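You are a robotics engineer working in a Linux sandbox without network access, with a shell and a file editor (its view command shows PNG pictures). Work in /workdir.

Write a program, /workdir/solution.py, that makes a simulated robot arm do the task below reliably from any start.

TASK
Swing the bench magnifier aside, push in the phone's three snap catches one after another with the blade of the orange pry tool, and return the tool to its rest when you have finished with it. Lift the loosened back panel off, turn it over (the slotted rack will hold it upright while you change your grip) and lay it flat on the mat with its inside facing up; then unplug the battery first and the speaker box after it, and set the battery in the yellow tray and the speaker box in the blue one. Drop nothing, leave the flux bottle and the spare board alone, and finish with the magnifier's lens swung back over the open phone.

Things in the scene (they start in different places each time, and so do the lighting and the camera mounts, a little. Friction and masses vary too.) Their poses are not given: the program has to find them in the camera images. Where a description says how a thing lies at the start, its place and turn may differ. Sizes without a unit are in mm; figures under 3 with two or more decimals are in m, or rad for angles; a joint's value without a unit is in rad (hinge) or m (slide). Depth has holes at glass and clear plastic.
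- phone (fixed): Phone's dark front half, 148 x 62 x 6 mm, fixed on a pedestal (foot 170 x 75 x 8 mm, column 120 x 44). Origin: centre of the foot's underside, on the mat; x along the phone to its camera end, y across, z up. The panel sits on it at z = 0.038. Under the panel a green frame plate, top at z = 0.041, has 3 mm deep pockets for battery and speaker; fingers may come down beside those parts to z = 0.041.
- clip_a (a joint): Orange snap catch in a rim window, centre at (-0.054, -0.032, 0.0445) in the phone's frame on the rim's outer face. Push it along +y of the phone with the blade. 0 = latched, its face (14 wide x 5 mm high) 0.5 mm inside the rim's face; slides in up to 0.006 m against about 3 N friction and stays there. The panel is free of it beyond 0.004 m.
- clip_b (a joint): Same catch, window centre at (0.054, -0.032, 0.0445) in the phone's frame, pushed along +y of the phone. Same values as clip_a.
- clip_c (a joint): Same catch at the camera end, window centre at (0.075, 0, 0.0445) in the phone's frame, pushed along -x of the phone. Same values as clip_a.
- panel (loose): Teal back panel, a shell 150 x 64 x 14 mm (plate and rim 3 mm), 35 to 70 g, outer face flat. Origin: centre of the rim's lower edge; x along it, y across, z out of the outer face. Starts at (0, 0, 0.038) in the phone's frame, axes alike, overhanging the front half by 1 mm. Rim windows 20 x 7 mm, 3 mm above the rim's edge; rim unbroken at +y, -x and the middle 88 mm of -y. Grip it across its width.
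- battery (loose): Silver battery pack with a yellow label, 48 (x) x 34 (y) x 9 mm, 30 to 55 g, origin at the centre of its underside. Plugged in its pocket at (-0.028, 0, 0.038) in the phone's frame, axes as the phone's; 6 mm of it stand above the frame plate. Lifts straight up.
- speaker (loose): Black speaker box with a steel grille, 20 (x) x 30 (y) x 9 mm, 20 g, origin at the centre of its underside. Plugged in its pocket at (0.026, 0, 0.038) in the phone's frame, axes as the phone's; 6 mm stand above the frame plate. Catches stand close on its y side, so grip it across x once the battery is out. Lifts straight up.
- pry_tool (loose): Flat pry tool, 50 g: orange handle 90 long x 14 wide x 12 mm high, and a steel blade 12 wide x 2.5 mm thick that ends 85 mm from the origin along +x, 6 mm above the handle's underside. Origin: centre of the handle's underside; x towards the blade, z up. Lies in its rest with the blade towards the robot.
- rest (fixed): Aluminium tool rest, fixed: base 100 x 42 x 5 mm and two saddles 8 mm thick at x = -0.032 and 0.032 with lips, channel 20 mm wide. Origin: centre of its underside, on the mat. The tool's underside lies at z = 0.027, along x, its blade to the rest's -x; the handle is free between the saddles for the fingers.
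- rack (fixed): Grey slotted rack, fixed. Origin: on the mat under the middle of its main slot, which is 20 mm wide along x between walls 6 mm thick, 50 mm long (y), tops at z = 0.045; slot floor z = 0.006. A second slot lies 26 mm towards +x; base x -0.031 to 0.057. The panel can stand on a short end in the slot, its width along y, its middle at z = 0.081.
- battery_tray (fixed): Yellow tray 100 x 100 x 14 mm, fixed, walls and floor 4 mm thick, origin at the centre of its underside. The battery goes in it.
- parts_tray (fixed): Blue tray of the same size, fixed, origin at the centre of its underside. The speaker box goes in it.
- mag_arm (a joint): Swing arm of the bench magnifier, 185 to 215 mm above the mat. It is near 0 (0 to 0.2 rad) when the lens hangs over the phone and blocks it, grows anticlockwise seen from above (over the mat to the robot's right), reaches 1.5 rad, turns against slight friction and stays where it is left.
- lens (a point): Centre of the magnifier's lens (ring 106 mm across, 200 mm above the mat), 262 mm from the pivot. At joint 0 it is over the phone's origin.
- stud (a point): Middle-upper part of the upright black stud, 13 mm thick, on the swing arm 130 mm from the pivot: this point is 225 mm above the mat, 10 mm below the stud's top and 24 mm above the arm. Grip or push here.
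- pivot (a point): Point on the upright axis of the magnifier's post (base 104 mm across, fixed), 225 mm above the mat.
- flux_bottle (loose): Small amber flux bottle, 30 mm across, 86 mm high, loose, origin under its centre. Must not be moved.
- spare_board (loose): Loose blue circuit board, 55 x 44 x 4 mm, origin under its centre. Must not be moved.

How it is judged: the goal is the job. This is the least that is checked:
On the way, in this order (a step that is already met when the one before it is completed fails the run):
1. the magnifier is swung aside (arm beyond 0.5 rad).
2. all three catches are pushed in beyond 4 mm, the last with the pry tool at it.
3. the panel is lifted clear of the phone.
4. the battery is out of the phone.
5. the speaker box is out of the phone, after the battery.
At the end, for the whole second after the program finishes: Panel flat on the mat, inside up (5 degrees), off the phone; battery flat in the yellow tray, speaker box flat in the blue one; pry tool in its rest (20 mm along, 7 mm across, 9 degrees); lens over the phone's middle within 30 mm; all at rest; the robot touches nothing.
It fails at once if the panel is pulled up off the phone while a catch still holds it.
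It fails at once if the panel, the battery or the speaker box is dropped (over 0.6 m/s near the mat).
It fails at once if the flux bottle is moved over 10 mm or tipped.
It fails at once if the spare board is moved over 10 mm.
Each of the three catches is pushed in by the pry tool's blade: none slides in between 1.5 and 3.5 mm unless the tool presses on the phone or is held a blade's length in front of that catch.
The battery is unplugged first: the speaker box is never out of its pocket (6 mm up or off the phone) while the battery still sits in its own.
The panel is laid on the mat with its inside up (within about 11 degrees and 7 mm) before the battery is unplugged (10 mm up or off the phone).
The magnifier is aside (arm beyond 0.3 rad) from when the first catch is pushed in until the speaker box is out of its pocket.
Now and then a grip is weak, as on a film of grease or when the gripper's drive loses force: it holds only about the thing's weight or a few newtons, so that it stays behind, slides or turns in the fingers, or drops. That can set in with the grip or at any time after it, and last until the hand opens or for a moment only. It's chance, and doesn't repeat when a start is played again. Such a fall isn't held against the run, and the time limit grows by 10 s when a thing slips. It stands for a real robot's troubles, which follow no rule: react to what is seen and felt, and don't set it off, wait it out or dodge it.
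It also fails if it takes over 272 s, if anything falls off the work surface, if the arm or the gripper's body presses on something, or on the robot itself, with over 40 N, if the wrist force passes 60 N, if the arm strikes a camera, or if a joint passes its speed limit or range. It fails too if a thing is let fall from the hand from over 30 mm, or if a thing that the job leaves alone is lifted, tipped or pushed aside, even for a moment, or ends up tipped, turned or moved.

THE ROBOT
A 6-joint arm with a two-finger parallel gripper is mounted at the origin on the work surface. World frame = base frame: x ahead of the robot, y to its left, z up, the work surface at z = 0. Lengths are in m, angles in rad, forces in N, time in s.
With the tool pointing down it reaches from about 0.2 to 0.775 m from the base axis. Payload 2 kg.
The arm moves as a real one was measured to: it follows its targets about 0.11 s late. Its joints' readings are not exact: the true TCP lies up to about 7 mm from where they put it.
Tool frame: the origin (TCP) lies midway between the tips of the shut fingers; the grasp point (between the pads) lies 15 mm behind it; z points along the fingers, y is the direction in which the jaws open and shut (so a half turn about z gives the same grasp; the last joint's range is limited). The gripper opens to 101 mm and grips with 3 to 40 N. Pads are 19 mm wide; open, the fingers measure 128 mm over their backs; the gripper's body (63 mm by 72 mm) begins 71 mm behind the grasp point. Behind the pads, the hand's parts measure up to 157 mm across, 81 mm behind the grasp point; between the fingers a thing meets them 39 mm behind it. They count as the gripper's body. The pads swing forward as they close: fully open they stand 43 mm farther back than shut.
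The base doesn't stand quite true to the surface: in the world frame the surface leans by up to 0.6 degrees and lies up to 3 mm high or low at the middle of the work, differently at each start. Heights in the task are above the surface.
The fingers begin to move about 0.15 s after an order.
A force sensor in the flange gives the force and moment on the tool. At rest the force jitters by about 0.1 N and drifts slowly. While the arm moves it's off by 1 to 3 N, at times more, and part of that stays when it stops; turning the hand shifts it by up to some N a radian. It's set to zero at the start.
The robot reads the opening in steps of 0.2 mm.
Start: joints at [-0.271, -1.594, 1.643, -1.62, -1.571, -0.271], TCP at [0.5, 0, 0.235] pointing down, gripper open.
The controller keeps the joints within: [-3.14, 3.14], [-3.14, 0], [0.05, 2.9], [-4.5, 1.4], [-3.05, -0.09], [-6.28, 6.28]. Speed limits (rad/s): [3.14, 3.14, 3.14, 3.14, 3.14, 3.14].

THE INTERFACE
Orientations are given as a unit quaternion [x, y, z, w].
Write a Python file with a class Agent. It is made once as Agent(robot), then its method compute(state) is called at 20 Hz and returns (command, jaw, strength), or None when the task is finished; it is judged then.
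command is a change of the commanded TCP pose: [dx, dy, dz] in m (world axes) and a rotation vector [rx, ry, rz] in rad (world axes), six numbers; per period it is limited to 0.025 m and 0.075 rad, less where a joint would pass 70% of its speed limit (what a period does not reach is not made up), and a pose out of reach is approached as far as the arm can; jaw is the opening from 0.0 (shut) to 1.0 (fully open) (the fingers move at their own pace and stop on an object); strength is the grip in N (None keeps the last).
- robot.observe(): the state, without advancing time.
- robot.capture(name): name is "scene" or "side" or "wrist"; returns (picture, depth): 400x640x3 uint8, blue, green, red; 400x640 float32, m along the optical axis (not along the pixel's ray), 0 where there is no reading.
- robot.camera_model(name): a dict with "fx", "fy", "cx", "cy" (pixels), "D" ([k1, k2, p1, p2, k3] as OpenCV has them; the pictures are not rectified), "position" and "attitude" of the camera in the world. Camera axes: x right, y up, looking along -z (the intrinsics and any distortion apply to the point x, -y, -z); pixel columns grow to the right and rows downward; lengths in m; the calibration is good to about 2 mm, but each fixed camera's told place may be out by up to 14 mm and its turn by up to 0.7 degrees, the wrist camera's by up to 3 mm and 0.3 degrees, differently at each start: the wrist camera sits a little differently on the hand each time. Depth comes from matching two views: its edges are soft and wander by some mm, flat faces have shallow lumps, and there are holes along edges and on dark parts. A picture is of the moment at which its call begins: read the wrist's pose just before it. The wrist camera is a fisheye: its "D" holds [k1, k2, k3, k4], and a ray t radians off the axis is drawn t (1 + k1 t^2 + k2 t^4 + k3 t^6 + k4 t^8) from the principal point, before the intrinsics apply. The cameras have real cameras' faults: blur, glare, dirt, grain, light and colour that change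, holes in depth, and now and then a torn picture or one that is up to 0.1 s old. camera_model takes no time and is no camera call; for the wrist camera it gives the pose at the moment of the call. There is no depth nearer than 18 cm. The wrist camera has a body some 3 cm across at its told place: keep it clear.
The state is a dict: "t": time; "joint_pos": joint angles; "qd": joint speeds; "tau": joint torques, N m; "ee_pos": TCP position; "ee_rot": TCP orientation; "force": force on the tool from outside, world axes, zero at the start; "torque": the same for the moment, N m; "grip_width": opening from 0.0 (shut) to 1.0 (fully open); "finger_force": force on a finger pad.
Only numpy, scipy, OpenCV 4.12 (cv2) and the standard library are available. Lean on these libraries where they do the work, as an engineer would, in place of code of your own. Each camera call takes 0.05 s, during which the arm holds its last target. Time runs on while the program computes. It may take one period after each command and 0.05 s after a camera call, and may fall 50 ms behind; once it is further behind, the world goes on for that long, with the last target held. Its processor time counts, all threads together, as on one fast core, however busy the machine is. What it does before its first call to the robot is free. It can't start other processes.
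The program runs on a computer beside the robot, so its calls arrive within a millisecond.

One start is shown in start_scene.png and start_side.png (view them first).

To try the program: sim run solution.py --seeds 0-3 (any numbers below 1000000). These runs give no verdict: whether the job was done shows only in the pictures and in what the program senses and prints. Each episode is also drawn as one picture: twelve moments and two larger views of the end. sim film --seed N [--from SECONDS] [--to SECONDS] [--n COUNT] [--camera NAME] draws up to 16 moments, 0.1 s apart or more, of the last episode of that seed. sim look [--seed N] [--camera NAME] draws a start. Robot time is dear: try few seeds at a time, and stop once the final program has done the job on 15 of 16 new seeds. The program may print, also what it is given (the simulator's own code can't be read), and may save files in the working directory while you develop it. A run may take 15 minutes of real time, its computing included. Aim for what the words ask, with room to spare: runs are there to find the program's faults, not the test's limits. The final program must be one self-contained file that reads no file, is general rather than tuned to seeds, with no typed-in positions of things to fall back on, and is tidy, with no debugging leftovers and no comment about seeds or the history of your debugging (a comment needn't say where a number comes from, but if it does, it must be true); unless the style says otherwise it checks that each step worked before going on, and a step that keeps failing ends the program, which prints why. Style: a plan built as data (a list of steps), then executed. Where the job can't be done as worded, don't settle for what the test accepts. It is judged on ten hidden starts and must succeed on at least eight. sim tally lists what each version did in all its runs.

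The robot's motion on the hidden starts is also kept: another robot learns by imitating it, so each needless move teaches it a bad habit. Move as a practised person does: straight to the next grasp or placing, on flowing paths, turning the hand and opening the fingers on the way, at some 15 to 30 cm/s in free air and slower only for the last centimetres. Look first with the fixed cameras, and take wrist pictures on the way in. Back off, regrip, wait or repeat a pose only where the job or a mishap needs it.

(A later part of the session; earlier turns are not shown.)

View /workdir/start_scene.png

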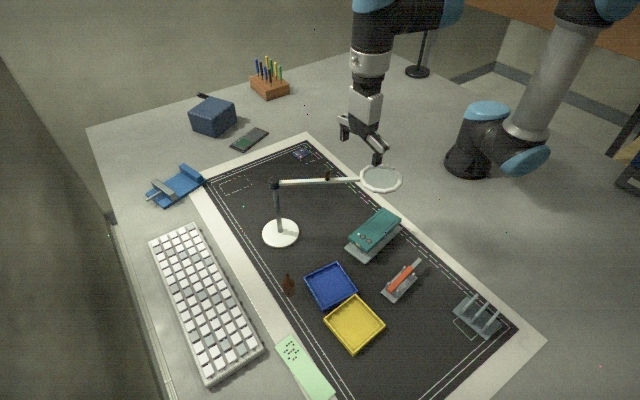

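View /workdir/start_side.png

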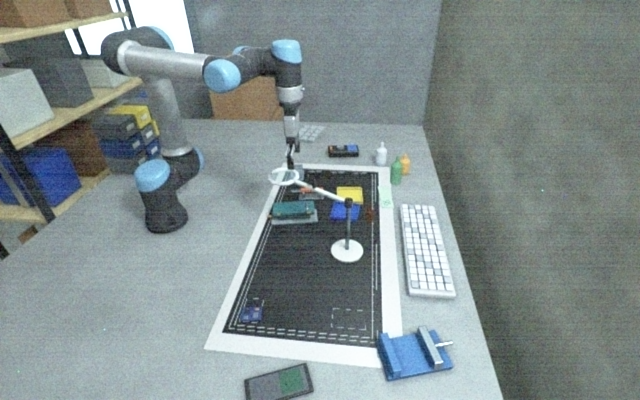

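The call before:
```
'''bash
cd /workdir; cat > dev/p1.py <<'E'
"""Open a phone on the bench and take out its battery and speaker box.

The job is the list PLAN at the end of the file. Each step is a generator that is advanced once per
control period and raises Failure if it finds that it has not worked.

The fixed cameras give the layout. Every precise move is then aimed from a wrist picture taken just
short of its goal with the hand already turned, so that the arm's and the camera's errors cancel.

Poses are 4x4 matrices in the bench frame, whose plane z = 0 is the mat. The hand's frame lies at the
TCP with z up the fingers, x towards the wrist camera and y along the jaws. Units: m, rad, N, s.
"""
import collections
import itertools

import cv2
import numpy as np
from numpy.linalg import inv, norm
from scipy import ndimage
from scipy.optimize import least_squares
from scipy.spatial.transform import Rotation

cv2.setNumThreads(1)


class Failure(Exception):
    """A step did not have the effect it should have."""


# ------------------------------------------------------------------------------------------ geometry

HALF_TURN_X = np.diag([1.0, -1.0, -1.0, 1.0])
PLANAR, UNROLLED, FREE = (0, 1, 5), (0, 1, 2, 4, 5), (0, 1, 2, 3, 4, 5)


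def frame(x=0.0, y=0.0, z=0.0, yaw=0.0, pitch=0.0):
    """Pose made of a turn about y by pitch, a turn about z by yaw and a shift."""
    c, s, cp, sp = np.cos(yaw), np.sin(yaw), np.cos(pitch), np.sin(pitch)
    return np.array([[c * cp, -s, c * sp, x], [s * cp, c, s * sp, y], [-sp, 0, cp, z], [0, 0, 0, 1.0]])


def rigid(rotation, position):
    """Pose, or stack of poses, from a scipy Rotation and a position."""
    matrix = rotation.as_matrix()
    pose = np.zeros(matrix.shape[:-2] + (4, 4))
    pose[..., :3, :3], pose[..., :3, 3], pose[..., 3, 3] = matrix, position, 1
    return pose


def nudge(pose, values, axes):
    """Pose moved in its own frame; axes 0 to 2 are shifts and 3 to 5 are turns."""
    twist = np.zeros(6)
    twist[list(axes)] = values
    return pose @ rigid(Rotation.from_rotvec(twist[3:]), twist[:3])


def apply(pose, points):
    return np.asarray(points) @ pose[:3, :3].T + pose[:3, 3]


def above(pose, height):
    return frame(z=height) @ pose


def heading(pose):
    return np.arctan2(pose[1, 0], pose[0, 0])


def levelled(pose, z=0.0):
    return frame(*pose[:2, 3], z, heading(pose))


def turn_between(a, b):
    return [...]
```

```text
seed 1: ran (3.83 s, 0.82 s of it while the program computed)
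  peaks (forces smoothed over 0.04 s; joint_speed as a share of its limit): {'wrist_N': 1.02, 'joint_speed': 0.17}
  printed:
    0.0 s: survey the bench
    1.0 s: swing the magnifier aside
    failed cannot see the magnifier's foot
seed 1 drawn, picture: /workdir/pics/film_29_1.png
1 run

real	0m15.081s
user	0m0.101s
sys	0m0.061s
```

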